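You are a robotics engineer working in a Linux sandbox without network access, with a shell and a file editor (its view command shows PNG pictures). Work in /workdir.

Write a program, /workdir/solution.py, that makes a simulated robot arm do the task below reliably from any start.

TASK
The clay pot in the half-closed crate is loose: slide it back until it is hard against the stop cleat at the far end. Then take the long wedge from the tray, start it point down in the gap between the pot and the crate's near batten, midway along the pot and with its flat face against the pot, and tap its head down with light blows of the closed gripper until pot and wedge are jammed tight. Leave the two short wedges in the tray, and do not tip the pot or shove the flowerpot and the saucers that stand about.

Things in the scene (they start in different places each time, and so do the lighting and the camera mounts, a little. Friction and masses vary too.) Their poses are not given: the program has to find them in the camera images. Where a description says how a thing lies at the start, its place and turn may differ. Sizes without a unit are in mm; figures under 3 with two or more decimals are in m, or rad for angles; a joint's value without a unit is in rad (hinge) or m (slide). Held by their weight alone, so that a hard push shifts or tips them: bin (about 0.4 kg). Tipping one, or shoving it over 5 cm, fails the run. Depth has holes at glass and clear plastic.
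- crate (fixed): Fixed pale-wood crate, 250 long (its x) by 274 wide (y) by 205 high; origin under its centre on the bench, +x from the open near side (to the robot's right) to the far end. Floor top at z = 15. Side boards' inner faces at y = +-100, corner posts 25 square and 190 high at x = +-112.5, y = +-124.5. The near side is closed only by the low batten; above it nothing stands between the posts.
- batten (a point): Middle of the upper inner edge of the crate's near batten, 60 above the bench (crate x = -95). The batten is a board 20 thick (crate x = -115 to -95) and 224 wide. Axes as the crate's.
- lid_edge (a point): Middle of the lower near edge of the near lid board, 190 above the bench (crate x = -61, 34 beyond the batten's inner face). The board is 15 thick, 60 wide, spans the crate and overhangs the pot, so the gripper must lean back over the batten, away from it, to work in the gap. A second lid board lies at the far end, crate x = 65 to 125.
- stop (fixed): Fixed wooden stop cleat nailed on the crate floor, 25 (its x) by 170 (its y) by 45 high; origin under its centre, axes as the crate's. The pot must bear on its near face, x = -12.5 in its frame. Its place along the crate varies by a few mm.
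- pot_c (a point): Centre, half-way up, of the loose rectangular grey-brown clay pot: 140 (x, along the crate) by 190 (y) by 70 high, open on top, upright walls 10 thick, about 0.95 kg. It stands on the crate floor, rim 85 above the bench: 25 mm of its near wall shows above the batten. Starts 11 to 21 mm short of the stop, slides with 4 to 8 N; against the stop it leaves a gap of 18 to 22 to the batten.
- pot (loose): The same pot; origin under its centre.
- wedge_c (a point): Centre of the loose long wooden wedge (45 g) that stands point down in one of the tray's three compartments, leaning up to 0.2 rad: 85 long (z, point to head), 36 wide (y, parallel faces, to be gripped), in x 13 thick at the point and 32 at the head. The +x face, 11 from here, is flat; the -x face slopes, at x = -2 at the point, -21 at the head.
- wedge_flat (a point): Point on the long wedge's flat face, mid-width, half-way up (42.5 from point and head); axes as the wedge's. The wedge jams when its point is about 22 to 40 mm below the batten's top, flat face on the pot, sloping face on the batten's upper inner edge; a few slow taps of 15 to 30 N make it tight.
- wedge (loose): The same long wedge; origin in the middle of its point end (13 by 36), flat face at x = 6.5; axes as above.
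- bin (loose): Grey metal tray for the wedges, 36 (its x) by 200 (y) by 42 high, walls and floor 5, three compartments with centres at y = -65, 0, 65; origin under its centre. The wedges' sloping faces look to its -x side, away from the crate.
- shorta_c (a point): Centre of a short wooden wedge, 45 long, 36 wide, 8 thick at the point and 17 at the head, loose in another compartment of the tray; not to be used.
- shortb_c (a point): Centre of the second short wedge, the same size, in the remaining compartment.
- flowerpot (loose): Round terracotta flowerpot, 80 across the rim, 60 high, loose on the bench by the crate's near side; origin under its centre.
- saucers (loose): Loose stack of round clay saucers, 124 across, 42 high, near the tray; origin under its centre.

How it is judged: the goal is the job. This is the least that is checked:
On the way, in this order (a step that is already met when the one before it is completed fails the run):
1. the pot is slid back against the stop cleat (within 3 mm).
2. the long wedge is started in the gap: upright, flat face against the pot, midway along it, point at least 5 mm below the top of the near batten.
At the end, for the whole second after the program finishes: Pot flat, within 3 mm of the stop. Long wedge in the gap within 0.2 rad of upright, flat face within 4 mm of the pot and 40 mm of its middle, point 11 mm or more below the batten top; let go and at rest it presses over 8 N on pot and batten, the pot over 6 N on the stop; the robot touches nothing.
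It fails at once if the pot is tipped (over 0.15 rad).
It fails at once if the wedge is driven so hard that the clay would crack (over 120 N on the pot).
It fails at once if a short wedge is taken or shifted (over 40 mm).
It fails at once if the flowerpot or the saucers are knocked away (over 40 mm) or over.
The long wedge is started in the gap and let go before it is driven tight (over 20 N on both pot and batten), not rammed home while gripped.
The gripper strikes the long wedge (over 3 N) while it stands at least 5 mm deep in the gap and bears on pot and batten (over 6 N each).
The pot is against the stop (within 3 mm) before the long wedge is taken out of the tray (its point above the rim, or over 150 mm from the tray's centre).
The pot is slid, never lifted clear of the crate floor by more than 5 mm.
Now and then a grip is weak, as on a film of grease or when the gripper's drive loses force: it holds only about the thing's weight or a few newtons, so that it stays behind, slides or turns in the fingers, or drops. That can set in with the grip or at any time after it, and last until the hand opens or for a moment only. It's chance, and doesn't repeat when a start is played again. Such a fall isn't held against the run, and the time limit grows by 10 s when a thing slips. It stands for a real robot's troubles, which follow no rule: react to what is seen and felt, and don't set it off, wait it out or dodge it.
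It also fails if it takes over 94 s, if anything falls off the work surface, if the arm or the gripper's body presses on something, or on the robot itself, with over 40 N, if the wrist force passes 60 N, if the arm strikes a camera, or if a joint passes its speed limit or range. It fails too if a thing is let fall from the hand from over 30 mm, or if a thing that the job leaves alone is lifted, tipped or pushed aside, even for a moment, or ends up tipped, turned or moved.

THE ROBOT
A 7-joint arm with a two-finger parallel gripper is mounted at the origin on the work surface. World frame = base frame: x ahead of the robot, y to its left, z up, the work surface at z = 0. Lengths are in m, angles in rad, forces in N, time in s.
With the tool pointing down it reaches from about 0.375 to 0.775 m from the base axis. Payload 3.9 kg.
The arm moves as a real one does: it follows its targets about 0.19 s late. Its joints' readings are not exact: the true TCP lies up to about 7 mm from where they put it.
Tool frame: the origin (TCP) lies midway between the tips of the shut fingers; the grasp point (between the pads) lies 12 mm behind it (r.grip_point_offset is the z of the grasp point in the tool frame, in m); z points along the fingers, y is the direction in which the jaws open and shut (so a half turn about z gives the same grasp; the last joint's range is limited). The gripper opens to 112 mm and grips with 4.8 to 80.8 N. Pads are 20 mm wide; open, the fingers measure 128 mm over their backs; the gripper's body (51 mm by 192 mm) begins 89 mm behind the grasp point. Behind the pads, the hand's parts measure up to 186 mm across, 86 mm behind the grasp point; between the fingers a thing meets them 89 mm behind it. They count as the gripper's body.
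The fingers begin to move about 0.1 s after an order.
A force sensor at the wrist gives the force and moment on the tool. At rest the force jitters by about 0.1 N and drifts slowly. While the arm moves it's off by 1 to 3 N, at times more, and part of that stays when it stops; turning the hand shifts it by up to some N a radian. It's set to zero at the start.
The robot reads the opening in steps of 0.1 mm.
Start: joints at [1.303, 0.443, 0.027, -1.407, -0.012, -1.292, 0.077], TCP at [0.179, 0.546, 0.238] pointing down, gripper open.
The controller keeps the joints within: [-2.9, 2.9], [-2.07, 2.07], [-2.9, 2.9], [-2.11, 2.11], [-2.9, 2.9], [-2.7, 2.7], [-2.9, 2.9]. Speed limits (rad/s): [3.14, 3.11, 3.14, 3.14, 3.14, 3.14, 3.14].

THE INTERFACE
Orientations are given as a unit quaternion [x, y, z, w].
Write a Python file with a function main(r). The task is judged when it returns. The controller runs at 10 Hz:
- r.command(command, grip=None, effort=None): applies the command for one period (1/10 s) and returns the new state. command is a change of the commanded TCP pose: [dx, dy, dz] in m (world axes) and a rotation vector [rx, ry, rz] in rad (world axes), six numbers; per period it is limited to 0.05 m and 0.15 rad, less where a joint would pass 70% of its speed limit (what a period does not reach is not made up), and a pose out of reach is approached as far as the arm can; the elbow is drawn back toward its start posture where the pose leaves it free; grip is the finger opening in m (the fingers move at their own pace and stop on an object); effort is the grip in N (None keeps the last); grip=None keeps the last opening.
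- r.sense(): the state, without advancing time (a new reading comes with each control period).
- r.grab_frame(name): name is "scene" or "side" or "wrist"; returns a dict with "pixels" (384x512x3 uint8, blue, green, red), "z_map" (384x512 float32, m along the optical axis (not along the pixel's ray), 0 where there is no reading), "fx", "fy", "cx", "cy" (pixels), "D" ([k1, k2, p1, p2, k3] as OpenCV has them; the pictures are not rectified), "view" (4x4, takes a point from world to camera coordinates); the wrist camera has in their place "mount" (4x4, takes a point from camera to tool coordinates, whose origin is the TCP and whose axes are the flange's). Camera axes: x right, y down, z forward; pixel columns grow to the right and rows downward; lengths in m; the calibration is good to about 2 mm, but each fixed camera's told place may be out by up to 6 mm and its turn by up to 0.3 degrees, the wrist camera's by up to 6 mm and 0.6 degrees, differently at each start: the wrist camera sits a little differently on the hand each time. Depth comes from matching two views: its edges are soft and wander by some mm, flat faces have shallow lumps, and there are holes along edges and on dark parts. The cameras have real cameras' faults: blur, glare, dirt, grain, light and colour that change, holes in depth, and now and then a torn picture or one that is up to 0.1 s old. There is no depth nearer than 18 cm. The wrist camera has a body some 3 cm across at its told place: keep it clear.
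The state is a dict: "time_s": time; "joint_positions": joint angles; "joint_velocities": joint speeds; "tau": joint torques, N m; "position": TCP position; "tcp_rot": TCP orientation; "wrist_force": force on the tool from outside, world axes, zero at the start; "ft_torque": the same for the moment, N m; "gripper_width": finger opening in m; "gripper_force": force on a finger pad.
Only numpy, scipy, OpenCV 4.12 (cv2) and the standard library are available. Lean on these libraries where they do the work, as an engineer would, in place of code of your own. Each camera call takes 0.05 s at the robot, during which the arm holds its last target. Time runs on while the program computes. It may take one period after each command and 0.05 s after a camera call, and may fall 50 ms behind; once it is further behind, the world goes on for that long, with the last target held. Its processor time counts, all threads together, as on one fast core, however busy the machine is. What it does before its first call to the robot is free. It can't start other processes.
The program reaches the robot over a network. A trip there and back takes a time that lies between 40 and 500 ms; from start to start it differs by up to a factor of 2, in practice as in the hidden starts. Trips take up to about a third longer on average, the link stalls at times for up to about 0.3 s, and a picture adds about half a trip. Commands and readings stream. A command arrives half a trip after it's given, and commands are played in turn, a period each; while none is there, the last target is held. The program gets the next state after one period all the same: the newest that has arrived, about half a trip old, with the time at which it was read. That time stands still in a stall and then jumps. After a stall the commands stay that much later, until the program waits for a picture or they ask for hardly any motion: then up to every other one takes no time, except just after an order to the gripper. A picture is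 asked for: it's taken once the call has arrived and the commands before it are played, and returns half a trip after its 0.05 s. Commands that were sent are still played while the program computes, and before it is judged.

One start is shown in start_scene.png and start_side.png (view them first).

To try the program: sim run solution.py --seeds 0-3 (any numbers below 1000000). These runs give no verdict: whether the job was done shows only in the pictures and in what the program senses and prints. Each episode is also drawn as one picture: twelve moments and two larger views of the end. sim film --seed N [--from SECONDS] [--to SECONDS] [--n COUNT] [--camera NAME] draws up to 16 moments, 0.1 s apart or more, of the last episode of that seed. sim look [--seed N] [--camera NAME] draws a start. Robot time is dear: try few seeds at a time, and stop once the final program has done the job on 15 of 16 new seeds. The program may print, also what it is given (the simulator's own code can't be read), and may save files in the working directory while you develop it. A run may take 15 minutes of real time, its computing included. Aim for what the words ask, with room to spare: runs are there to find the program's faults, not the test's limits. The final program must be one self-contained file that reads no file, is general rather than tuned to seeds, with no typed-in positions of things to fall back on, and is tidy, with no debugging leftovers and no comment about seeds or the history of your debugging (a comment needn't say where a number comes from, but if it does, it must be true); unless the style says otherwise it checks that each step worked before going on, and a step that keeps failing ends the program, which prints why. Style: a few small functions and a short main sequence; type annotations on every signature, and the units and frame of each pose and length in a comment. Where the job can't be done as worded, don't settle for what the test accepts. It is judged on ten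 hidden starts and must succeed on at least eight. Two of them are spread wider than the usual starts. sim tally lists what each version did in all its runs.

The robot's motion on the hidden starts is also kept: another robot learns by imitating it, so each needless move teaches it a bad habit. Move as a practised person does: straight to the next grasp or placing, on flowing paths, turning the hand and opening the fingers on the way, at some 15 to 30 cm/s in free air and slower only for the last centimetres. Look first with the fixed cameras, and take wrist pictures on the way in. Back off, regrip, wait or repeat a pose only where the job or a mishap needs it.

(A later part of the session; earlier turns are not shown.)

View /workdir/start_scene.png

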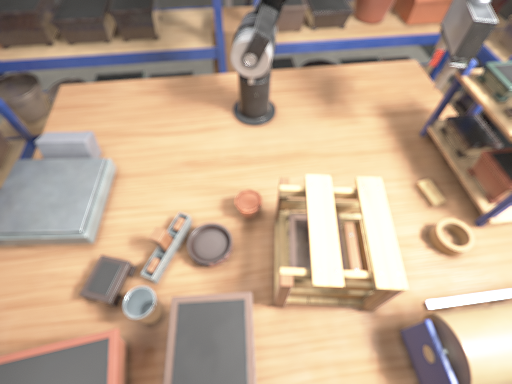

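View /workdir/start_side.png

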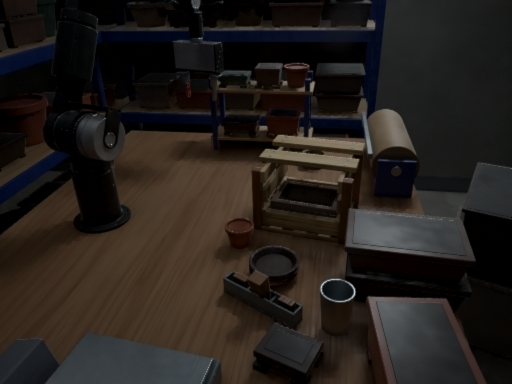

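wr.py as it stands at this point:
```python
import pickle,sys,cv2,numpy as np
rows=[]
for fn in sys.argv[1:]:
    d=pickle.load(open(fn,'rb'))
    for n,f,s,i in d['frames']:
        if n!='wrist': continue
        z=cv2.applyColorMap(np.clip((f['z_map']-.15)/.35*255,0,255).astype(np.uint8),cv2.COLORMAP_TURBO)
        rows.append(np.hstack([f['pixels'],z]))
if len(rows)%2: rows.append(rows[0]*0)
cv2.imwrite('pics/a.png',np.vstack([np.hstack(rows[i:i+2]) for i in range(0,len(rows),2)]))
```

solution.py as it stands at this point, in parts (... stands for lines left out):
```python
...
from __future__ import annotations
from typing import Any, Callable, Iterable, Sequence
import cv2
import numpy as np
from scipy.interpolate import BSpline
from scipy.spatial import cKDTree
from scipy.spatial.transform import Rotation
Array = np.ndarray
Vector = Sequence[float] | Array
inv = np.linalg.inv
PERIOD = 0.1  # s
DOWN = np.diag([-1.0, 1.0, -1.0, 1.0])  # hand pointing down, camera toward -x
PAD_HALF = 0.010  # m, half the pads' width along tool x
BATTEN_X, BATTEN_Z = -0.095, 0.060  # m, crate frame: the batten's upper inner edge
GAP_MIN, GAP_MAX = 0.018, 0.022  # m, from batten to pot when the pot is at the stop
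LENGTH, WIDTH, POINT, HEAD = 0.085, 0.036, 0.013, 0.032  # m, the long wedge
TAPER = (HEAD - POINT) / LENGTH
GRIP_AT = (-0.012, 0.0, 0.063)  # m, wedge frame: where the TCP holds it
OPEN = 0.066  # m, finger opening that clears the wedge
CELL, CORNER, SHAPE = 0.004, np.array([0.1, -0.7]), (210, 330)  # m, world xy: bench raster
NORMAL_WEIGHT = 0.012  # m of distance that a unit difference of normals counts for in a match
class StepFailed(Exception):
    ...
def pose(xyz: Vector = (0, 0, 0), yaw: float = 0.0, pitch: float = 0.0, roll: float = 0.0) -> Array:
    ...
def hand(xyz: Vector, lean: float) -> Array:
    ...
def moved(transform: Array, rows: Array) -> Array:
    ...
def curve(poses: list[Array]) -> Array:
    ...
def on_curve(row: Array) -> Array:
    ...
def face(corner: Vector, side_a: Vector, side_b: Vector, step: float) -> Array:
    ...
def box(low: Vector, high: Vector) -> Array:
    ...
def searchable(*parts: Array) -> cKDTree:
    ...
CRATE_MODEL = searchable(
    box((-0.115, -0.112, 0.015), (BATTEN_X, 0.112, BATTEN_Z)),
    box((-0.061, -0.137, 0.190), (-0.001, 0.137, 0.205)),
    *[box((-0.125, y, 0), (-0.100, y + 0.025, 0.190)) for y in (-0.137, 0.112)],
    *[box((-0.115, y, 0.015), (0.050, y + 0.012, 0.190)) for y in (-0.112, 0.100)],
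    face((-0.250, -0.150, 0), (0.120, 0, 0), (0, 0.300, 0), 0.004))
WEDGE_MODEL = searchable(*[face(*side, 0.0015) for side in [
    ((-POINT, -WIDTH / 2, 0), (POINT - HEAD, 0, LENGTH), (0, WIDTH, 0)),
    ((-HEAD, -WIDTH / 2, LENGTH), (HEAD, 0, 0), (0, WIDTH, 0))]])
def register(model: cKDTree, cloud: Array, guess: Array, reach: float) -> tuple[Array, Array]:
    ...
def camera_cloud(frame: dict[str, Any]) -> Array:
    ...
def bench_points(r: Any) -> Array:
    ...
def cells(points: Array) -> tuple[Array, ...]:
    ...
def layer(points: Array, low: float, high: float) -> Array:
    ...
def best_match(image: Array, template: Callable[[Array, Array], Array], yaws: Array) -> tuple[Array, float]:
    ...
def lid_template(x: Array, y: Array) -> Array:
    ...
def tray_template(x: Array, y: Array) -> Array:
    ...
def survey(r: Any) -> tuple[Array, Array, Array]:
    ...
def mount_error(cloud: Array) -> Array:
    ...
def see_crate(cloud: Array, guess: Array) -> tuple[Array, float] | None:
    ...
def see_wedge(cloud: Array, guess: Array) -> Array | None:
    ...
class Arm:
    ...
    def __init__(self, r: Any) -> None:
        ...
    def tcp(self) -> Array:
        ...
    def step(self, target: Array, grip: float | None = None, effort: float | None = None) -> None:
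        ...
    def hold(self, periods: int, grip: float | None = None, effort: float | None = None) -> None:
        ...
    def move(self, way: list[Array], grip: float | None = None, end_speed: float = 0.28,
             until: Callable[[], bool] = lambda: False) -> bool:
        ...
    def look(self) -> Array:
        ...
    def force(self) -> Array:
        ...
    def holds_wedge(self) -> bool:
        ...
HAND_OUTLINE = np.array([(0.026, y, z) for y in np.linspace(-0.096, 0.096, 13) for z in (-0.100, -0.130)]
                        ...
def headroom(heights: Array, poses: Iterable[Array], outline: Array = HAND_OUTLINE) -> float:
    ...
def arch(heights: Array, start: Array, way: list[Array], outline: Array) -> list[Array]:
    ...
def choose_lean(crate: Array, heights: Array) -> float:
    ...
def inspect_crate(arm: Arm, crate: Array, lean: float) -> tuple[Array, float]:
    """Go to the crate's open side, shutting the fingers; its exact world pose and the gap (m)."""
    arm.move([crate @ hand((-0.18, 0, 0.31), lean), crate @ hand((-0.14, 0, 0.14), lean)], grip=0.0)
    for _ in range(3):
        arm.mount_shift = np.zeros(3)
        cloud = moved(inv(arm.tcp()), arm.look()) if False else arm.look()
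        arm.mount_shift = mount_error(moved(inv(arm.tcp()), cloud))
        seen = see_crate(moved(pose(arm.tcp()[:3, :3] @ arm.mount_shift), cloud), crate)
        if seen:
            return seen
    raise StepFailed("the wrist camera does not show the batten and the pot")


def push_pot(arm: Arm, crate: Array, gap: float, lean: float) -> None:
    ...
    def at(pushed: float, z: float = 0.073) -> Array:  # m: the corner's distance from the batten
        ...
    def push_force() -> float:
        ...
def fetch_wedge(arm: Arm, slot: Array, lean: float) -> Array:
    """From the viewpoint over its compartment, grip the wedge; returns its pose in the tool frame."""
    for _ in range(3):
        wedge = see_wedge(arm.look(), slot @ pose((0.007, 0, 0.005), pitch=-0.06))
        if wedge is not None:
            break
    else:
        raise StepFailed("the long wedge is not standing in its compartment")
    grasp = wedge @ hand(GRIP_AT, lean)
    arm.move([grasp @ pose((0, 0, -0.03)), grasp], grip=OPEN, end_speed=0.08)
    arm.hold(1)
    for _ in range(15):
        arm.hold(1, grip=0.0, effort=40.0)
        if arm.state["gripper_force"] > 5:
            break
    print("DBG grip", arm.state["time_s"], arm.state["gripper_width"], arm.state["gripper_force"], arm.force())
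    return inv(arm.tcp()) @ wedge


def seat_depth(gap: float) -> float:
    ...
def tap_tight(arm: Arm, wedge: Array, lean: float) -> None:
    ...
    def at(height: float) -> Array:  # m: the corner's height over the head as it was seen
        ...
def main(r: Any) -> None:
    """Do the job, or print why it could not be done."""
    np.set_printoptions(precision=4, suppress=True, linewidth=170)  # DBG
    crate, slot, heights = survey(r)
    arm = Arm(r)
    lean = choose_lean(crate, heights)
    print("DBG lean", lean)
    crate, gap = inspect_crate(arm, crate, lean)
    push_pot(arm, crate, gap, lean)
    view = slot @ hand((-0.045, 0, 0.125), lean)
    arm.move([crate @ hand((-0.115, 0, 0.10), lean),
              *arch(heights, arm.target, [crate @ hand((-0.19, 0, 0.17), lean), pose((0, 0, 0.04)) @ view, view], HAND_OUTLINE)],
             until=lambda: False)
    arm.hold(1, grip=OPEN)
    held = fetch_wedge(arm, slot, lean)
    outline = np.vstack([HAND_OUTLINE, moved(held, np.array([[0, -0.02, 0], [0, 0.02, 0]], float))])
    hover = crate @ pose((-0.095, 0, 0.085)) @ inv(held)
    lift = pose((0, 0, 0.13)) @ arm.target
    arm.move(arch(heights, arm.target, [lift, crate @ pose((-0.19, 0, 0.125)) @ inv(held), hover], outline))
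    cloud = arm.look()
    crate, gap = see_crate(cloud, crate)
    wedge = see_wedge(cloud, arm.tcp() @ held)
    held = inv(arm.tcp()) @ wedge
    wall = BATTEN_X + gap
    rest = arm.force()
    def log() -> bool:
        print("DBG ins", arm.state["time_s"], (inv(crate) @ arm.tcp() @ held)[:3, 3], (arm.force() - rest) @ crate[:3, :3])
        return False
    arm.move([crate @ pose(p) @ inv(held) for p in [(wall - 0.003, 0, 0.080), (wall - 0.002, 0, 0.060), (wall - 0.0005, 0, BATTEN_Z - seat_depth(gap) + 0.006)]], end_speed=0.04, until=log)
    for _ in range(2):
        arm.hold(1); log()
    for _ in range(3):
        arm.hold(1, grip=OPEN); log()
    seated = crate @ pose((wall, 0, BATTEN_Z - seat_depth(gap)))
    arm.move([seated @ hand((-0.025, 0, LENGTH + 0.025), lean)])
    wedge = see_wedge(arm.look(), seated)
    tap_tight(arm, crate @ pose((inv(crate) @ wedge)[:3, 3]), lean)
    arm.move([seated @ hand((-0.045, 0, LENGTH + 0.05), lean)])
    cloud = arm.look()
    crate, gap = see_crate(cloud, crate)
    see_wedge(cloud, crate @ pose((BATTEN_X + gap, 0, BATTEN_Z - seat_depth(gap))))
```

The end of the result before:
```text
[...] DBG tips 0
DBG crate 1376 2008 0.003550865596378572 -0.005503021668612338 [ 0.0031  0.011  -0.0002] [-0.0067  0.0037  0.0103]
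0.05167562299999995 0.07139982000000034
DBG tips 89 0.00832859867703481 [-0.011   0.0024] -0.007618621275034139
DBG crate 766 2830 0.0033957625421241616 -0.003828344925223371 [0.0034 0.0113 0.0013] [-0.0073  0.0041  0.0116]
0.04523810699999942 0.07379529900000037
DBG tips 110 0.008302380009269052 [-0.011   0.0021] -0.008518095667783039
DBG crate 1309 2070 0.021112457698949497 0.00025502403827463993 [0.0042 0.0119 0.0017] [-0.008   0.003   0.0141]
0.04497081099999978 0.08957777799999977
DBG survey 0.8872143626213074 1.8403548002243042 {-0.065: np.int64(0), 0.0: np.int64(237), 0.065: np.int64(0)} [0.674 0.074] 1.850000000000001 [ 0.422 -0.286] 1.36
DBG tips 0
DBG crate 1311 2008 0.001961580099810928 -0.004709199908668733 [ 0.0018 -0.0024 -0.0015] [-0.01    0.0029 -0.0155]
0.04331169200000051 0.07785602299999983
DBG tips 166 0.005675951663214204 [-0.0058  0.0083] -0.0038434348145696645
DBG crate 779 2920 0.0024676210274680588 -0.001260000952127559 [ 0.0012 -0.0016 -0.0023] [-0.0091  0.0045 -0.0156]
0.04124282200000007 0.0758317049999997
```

```bash
cd /workdir; python3 - <<'E'
s=open('solution.py').read()
s=s.replace("""             until=lambda: False)
    arm.hold(1, grip=OPEN)
""","""             grip=OPEN)
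""").replace("moved(inv(arm.tcp()), arm.look()) if False else arm.look()","arm.look()")
open('solution.py','w').write(s)
E
cat solution.py rec.py > dev.py; sim run dev.py --seeds 1-2
```

```text
seed 1: ran (32.88 s, 0.83 s of it while the program computed)
  peaks (forces smoothed over 0.04 s; joint_speed as a share of its limit): {'wrist_N': 23.52, 'joint_speed': 0.37}
  printed:
    DBG survey 0.8362573385238647 1.8093125820159912 {-0.065: np.int64(0), 0.0: np.int64(268), 0.065: np.int64(0)} [0.502 0.29 ] 1.3000000000000007 [ 0.394 -0.39 ] 0.64
    DBG lean 0.6
    DBG look 5.1583 0.02314125276358429 [ 0.0004 -0.      0.0012] [ 0.2229  0.4035 -0.324  -1.9245  0.9362 -0.9453  1.1546]
    DBG tips 105 0.008449884108246208 [-0.011   0.0022] -0.008397275841172494
    DBG crate 1366 4060 0.0034569272276027407 -0.003260902354445668 [ 0.008   0.0055 -0.0002] [-0.013  -0.0009  0.0061]
    DBG push 6.15 -0.0015 -0.0121 [-0.8706  0.0392  0.6736]
    DBG push 6.25 0.0005 -0.0065 [-1.0687 -0.367   0.0487]
    DBG push 6.35 0.0025 -0.003 [-0.1266 -0.6644  1.1375]
    DBG push 6.45 0.0045 -0.0014 [-0.3052 -0.0903  0.7654]
    DBG push 6.55 0.0065 -0.0006 [-0.4535 -0.0753  0.1952]
    DBG push 6.65 0.0085 -0.0001 [-0.135   0.0884  0.2225]
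    DBG push 6.75 0.0105 0.0009 [-0.1098  0.2053  0.1006]
    DBG push 6.85 0.0125 0.0025 [ 2.8754  0.8218 -2.6065]
    DBG push 6.95 0.0145 0.0042 [ 2.7911 -0.576  -2.4061]
    DBG push 7.05 0.0165 0.007 [2.021  0.301  0.1148]
    DBG push 7.15 0.0169 0.0097 [ 1.6321 -0.5697  0.3683]
    DBG push 7.25 0.0173 0.012 [ 2.1312 -0.378   1.3275]
    DBG push 7.35 0.0177 0.0141 [ 2.1121 -0.6857  1.6399]
    DBG push 7.45 0.0181 0.0158 [ 1.5579 -0.2872  1.7582]
    DBG push 7.55 0.0185 0.0166 [ 1.8383 -0.613   2.0985]
    DBG push 7.65 0.0189 0.0171 [ 1.8605 -0.4657  2.0977]
    DBG push 7.75 0.0193 0.0175 [ 1.9573 -0.3559  1.8338]
    DBG push 7.85 0.0197 0.0179 [ 1.5458 -0.5063  2.0706]
    DBG push 7.95 0.0201 0.0183 [ 1.6779 -0.0529  1.9566]
    DBG push 8.05 0.0205 0.0188 [ 1.5936 -0.2829  2.138 ]
    DBG push 8.1583 0.0209 0.0192 [1.6062 0.086  1.9792]
    DBG push 8.25 0.0213 0.0196 [ 1.6617 -0.2752  2.0159]
    DBG push 8.35 0.0217 0.0199 [ 2.5641 -0.4817  1.9012]
    DBG push 8.45 0.0221 0.0202 [ 3.2357 -0.8979  1.5577]
    DBG push 8.55 0.0225 0.0204 [ 4.987  -1.7472  0.6619]
    DBG push 8.65 0.0229 0.0205 [ 7.0428 -2.3752 -0.3192]
    DBG push 8.75 0.0233 0.0206 [ 8.8867 -2.7928 -1.4819]
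    DBG look 12.5333 0.09220275031660828 [ 0.0005 -0.0003 -0.0019] [-1.0239  0.6692 -0.2195 -1.5145  0.7487 -1.2705  0.95  ]
    DBG wedge 497 [-0.0187  0.0192] [0.0037 0.0868] [-0.0062  0.0003 -0.0051] [-0.0203  0.1445 -0.0082]
    DBG grip 14.2917 0.035836 39.999845079146326 [-3.5419  4.2063 14.023 ]
    DBG look 17.8667 0.04788627235624333 [-0.0001 -0.0003  0.0005] [-0.1376  0.2818  0.2593 -2.0251  0.7478 -0.7504  1.4007]
    DBG crate 1223 3529 0.021290459982548526 -0.0009385198417028037 [ 0.0002 -0.0015  0.0004] [-0.0004  0.001  -0.0022]
    DBG wedge 1236 [-0.015   0.0156] [0.012  0.0713] [0.0164 0.0003 0.0038] [-0.0004 -0.2052  0.0032]
    DBG ins 18.0583 [-0.079   0.0014  0.0886] [-0.0218  0.227  -0.0644]
    DBG ins 18.1583 [-0.079   0.0014  0.0886] [-0.2316  0.2663 -0.112 ]
    DBG ins 18.25 [-0.079   0.0013  0.0886] [-0.4216  0.1503 -0.0299]
    DBG ins 18.3583 [-0.0778  0.0016  0.0889] [-0.2529  0.2023  0.2325]
    DBG ins 18.4583 [-0.0785  0.0018  0.0872] [-0.9627  0.3407 -0.1694]
    DBG ins 18.5583 [-0.0788  0.0019  0.0847] [-1.0167  0.4297 -0.1452]
    DBG ins 18.6583 [-0.0784  0.0018  0.0816] [-0.6662 -0.0391  0.108 ]
    DBG ins 18.7583 [-0.0761  0.0013  0.0755] [0.7843 0.0792 1.2356]
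    DBG ins 18.8583 [-0.0739  0.0015  0.0659] [1.0543 0.4268 0.5639]
    DBG ins 18.9583 [-0.0733  0.0003  0.0572] [ 0.3933  0.1595 -0.7087]
    DBG ins 19.0583 [-0.0731 -0.0021  0.0514] [ 0.1835  0.0844 -0.6069]
    DBG ins 19.1583 [-0.0743 -0.0026  0.0462] [-0.5944  0.6103 -0.5341]
    DBG ins 19.25 [-0.0754 -0.0021  0.0417] [ 0.0365 -0.4796  0.0423]
    DBG ins 19.3583 [-0.075  -0.0013  0.0371] [ 0.2703 -0.1341 -0.562 ]
    DBG ins 19.4583 [-0.0747 -0.0008  0.0332] [-0.0881 -0.2451 -0.4038]
    DBG ins 19.5583 [-0.0746 -0.0003  0.0305] [ 0.0595  0.0359 -0.7117]
    DBG ins 19.6583 [-0.0745 -0.0002  0.0296] [ 0.0168  0.447  -0.1784]
    DBG look 21.0333 0.04314147258243627 [-0.0002  0.0008 -0.0006] [-0.0583  0.3207  0.1866 -2.015   0.7874 -0.7246  1.3634]
    DBG wedge 516 [-0.0164  0.0138] [0.0417 0.0859] [-0.0006 -0.0014  0.0001] [-0.0031 -0.0002 -0.0175]
    DBG tap 22.9917 -0.001 0.1/8.6 0.1/8.4 0.4/8.4 0.4/7.6 0.7/5.6 0.7/3.3 0.5/1.6 0.2/0.8 0.4/0.6 0.4/0.9
    DBG tap 23.9917 -0.003 -0.0/2.8 0.3/5.0 0.7/6.6 0.2/6.8 0.3/6.9 0.6/5.1 -0.0/2.2 2.0/-0.0 3.6/-0.3 0.3/-0.1
    DBG tap 24.9917 -0.005 0.1/1.9 1.0/4.3 0.8/6.0 0.1/6.2 0.3/6.1 0.1/3.6 -0.1/0.2 14.5/-1.4 13.4/-1.4 1.4/-0.9
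    DBG tap 25.9917 -0.0062 0.5/0.7 0.5/3.1 0.8/4.9 0.3/5.1 0.2/5.0 0.2/2.7 2.1/-0.8 20.0/-1.9 19.8/-1.9 3.7/-1.4
    DBG tap 26.9917 -0.0067 0.1/-0.1 -0.0/1.8 0.2/3.6 -0.1/3.9 0.1/3.9 -0.4/2.1 7.2/-1.3 22.0/-2.2 22.2/-2.2 4.4/-1.7
    DBG tap 27.9917 -0.0069 0.3/-0.3 -0.1/1.2 0.2/3.0 0.3/3.3 0.6/3.4 0.3/1.5 6.4/-1.5 23.0/-2.2 22.6/-2.2 4.5/-1.7
    DBG tap 28.9917 -0.007 0.4/-0.4 -0.1/1.1 0.4/2.8 0.3/3.1 0.8/3.2 0.6/1.7 12.1/-1.7 22.2/-2.3 21.8/-2.3 4.1/-1.7
    DBG tap 29.9917 -0.0073 -0.2/-0.4 0.1/1.1 0.3/2.7 0.4/3.1 0.5/3.1 0.3/1.5 10.4/-1.7 22.0/-2.4 22.0/-2.3 3.8/-1.8
    DBG look 31.3667 0.0028242855769043166 [-0.0001  0.0002  0.    ] [ 0.0175  0.288   0.0366 -1.98    0.7915 -0.8272  1.347 ]
    DBG crate 1255 3092 0.016978504554535853 0.002793848597854802 [-0.0004  0.0015  0.0009] [ 0.0008 -0.0004  0.0035]
    DBG wedge 315 [-0.0162  0.0133] [0.0196 0.0607] [-0.0005 -0.0015 -0.0002] [ 0.0017  0.0023 -0.005 ]
    data/r0417c22b.pkl
seed 2: ran (32.13 s, 0.69 s of it while the program computed)
  peaks (forces smoothed over 0.04 s; joint_speed as a share of its limit): {'wrist_N': 18.74, 'joint_speed': 0.21}
  printed:
    DBG survey 0.8872143626213074 1.8403548002243042 {-0.065: np.int64(0), 0.0: np.int64(237), 0.065: np.int64(0)} [0.674 0.074] 1.850000000000001 [ 0.422 -0.286] 1.36
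    DBG lean 0.3999999999999998
    DBG look 5.1917 0.08315601399383989 [-0.0004  0.0005 -0.0019] [-0.2155  0.9967  0.0353 -0.704   0.3252 -1.6308  1.0868]
    DBG tips 139 0.005550397572280263 [-0.0059  0.0075] -0.0030135206518352867
    DBG crate 1148 2265 0.0023748664877494274 -0.0034271154907341153 [ 0.0036  0.0012 -0.0004] [-0.0032  0.0021 -0.0108]
    DBG push 6.1667 -0.0026 -0.0141 [-0.4512 -0.2873 -0.1703]
    DBG push 6.2667 -0.0006 -0.0098 [ 0.9712 -0.447   0.1045]
    DBG push 6.3667 0.0014 -0.0067 [-0.8413 -0.0679  0.007 ]
    DBG push 6.4667 0.0034 -0.0041 [-0.4841 -0.0174 -0.58  ]
    DBG push 6.5583 0.0054 -0.0016 [ 0.3058  0.2369 -0.0993]
    DBG push 6.6667 0.0074 0.0017 [ 0.0643 -0.6717  0.36  ]
    DBG push 6.7667 0.0094 0.0036 [2.1162 0.3624 0.0229]
    DBG push 6.8667 0.0114 0.0062 [1.0382 0.2251 0.5541]
    DBG push 6.9667 0.0134 0.0078 [ 1.4287 -0.0742  1.1476]
    DBG push 7.0667 0.0154 0.0089 [ 1.5369 -0.1918  1.1829]
    DBG push 7.1667 0.0158 0.0103 [1.5547 0.0378 1.1495]
    DBG push 7.2667 0.0162 0.012 [ 1.7158 -0.5539  0.714 ]
    DBG push 7.3583 0.0166 0.0137 [ 0.9971 -0.4194  1.1315]
    DBG push 7.4667 0.017 0.0151 [ 1.2665 -0.2374  1.2004]
    DBG push 7.5667 0.0174 0.0157 [ 1.3777 -0.3246  0.925 ]
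    DBG push 7.6667 0.0178 0.0161 [ 1.4986 -0.2317  0.8842]
    DBG push 7.7667 0.0182 0.0165 [ 1.4424 -0.4465  0.9717]
    DBG push 7.8667 0.0186 0.0169 [ 1.4581 -0.5498  0.8821]
    DBG push 7.9667 0.019 0.0174 [ 1.7123 -0.3501  0.7422]
    DBG push 8.0667 0.0194 0.0178 [ 1.425  -0.2916  0.5279]
    DBG push 8.1667 0.0198 0.0182 [ 1.7964 -0.2538  0.6386]
    DBG push 8.2667 0.0202 0.0186 [ 1.499  -0.3754  0.6837]
    DBG push 8.3667 0.0206 0.019 [ 1.5717 -0.3364  0.6489]
    DBG push 8.4667 0.021 0.0194 [1.8793 0.0539 0.6469]
    DBG push 8.5667 0.0214 0.0198 [ 1.8335 -0.1258  0.7407]
    DBG push 8.6667 0.0218 0.0202 [ 1.7738 -0.1135  0.6511]
    DBG push 8.7667 0.0222 0.0205 [ 2.3391 -0.2502  0.7331]
    DBG push 8.8667 0.0226 0.0207 [2.7189 0.1668 0.5728]
    DBG push 8.9667 0.023 0.0209 [3.2652 0.6642 1.0052]
    DBG push 9.0667 0.0234 0.021 [4.5508 0.8066 0.8268]
    DBG push 9.1667 0.0238 0.021 [5.6835 0.9908 0.8401]
    DBG push 9.2667 0.0242 0.0211 [6.2571 1.0507 0.7914]
    DBG push 9.3667 0.0246 0.0211 [6.7236 1.0653 0.8134]
    DBG push 9.4667 0.025 0.0211 [7.4105 1.0896 0.6826]
    DBG push 9.5667 0.0254 0.0211 [8.0667 1.1577 0.5982]
    DBG look 12.7 0.036949480565530726 [ 0.0003 -0.0003  0.0015] [-0.8716  0.6086  0.0805 -1.4821  0.2968 -1.2912  0.866 ]
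    DBG wedge 470 [-0.0202  0.0187] [0.0025 0.0868] [-0.0095 -0.0007 -0.0015] [ 0.0183  0.144  -0.0066]
    DBG grip 14.35 0.036084000000000005 39.62985091040082 [-2.216  -0.0273  0.3403]
    DBG look 17.2833 0.014073311715159301 [ 0.0001 -0.0006 -0.0004] [-0.3164  0.8747  0.3618 -0.9113  0.0983 -1.5191  1.2327]
    DBG crate 1145 2229 0.020493295964279776 -4.986285550290049e-06 [-0.0004 -0.0013  0.0038] [-0.003   0.0033 -0.0009]
    DBG wedge 1240 [-0.0188  0.0135] [0.0127 0.086 ] [ 0.0132 -0.0026  0.0065] [-0.0394 -0.1881 -0.0217]
    DBG ins 17.45 [-0.082  -0.0016  0.0876] [ 0.0562  0.0007 -0.366 ]
    DBG ins 17.5583 [-0.0819 -0.0016  0.0878] [ 0.0307 -0.0414 -0.1778]
    DBG ins 17.6583 [-0.0818 -0.0017  0.0877] [-0.3528  0.2501 -0.2235]
    DBG ins 17.7583 [-0.0805 -0.002   0.0875] [-0.2866  0.3235 -0.645 ]
    DBG ins 17.8583 [-0.0806 -0.0016  0.086 ] [-0.1611  0.4315  0.5034]
    DBG ins 17.9583 [-0.0803 -0.001   0.0837] [-0.7167  0.4535  0.0155]
    DBG ins 18.05 [-0.0786 -0.0009  0.0804] [-0.5687 -0.2224  1.3508]
    DBG ins 18.1583 [-0.0753 -0.0013  0.0733] [ 0.2491 -0.7959  0.4601]
    DBG ins 18.25 [-0.0747 -0.0013  0.0659] [ 0.1196 -0.6659  0.317 ]
    DBG ins 18.3583 [-0.0755 -0.0016  0.0608] [ 0.1706 -0.1915  0.7672]
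    DBG ins 18.4583 [-0.0765 -0.0016  0.0557] [ 0.4415 -0.3014  0.5794]
    DBG ins 18.5583 [-0.0768 -0.0008  0.0495] [ 0.5998 -0.1673 -0.348 ]
    DBG ins 18.65 [-0.0768 -0.0003  0.0444] [ 0.0026 -0.1212  0.1076]
    DBG ins 18.7583 [-0.0768  0.      0.0392] [ 0.4818 -0.225   0.0235]
    DBG ins 18.8583 [-0.0768  0.0003  0.0355] [ 0.8996 -0.4581  0.0635]
    DBG ins 18.9583 [-0.0762  0.0003  0.0335] [ 0.5678 -0.2663 -0.0672]
    DBG ins 18.9667 [-0.0762  0.0003  0.0334] [ 0.5325 -0.1779 -0.2029]
    DBG look 20.3917 0.006640011623040218 [0.     0.0004 0.0001] [-0.2912  0.8714  0.3247 -0.9347  0.1269 -1.4889  1.221 ]
    DBG wedge 575 [-0.0158  0.0147] [0.036 0.086] [ 0.0018 -0.0006  0.0003] [-0.008  -0.0073  0.0125]
    DBG tap 22.2917 -0.001 -0.2/8.1 -0.2/8.2 -0.1/8.2 0.4/7.4 -0.1/6.3 0.2/5.3 0.0/4.5 -0.1/2.9 0.3/2.5 -0.2/2.9
    DBG tap 23.2917 -0.003 0.2/4.3 -0.2/5.2 -0.1/5.6 -0.3/5.6 0.2/5.6 0.1/4.6 -0.2/2.3 -0.3/0.2 0.1/0.1 0.2/1.1
    DBG tap 24.2417 -0.005 0.2/2.8 0.2/4.7 0.6/6.6 0.4/6.7 0.8/5.8 0.2/4.0 0.1/1.7 -0.2/-0.8 0.1/-1.1 0.1/-0.9
    DBG tap 25.2917 -0.007 0.1/1.5 0.2/2.4 0.2/3.6 -0.1/4.0 0.2/3.7 0.0/1.8 0.3/0.2 2.3/-1.8 4.4/-2.1 -0.8/-1.5
    DBG tap 26.2917 -0.009 -0.2/0.2 0.3/1.3 0.3/1.7 0.1/1.7 0.5/1.3 -0.1/-0.6 3.7/-2.1 6.7/-2.5 6.7/-2.5 -0.5/-2.0
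    DBG tap 27.2917 -0.011 -0.1/-0.5 -0.1/0.8 -0.1/2.1 -0.1/2.3 1.1/1.9 0.2/-0.1 12.7/-2.9 14.8/-3.4 15.0/-3.4 1.4/-2.9
    DBG tap 28.2917 -0.0121 -0.4/-1.7 -0.4/-0.2 0.1/1.7 0.1/1.9 0.3/1.4 0.7/-0.8 19.1/-3.6 18.7/-3.7 18.7/-3.7 3.5/-3.2
    DBG tap 29.2917 -0.0127 0.3/-2.3 -0.4/-1.1 -0.1/0.6 -0.0/0.9 0.7/0.5 0.2/-1.5 19.4/-3.7 18.3/-3.8 18.4/-3.8 3.4/-3.3
    DBG look 30.6417 0.0050232366814926925 [0.     0.0002 0.0004] [-0.3067  0.8802  0.3276 -0.8487  0.1211 -1.5713  1.2173]
    DBG crate 1162 2318 0.016822314667300692 0.0006733317318775372 [-0.0001  0.0009 -0.0014] [ 0.0016 -0.0014  0.0007]
    DBG wedge 549 [-0.0147  0.0157] [0.0375 0.0861] [ 0.0037  0.0005 -0.018 ] [0.0074 0.0061 0.0147]
    data/re1d4cf42.pkl
seed 1 drawn, picture: /workdir/pics/film_8_1.png
seed 2 drawn, picture: /workdir/pics/film_8_2.png
2 run
```

View /workdir/pics/film_8_1.png

```bash
cd /workdir; python3 wr.py data/r0417c22b.pkl data/re1d4cf42.pkl
```

View /workdir/pics/a.png

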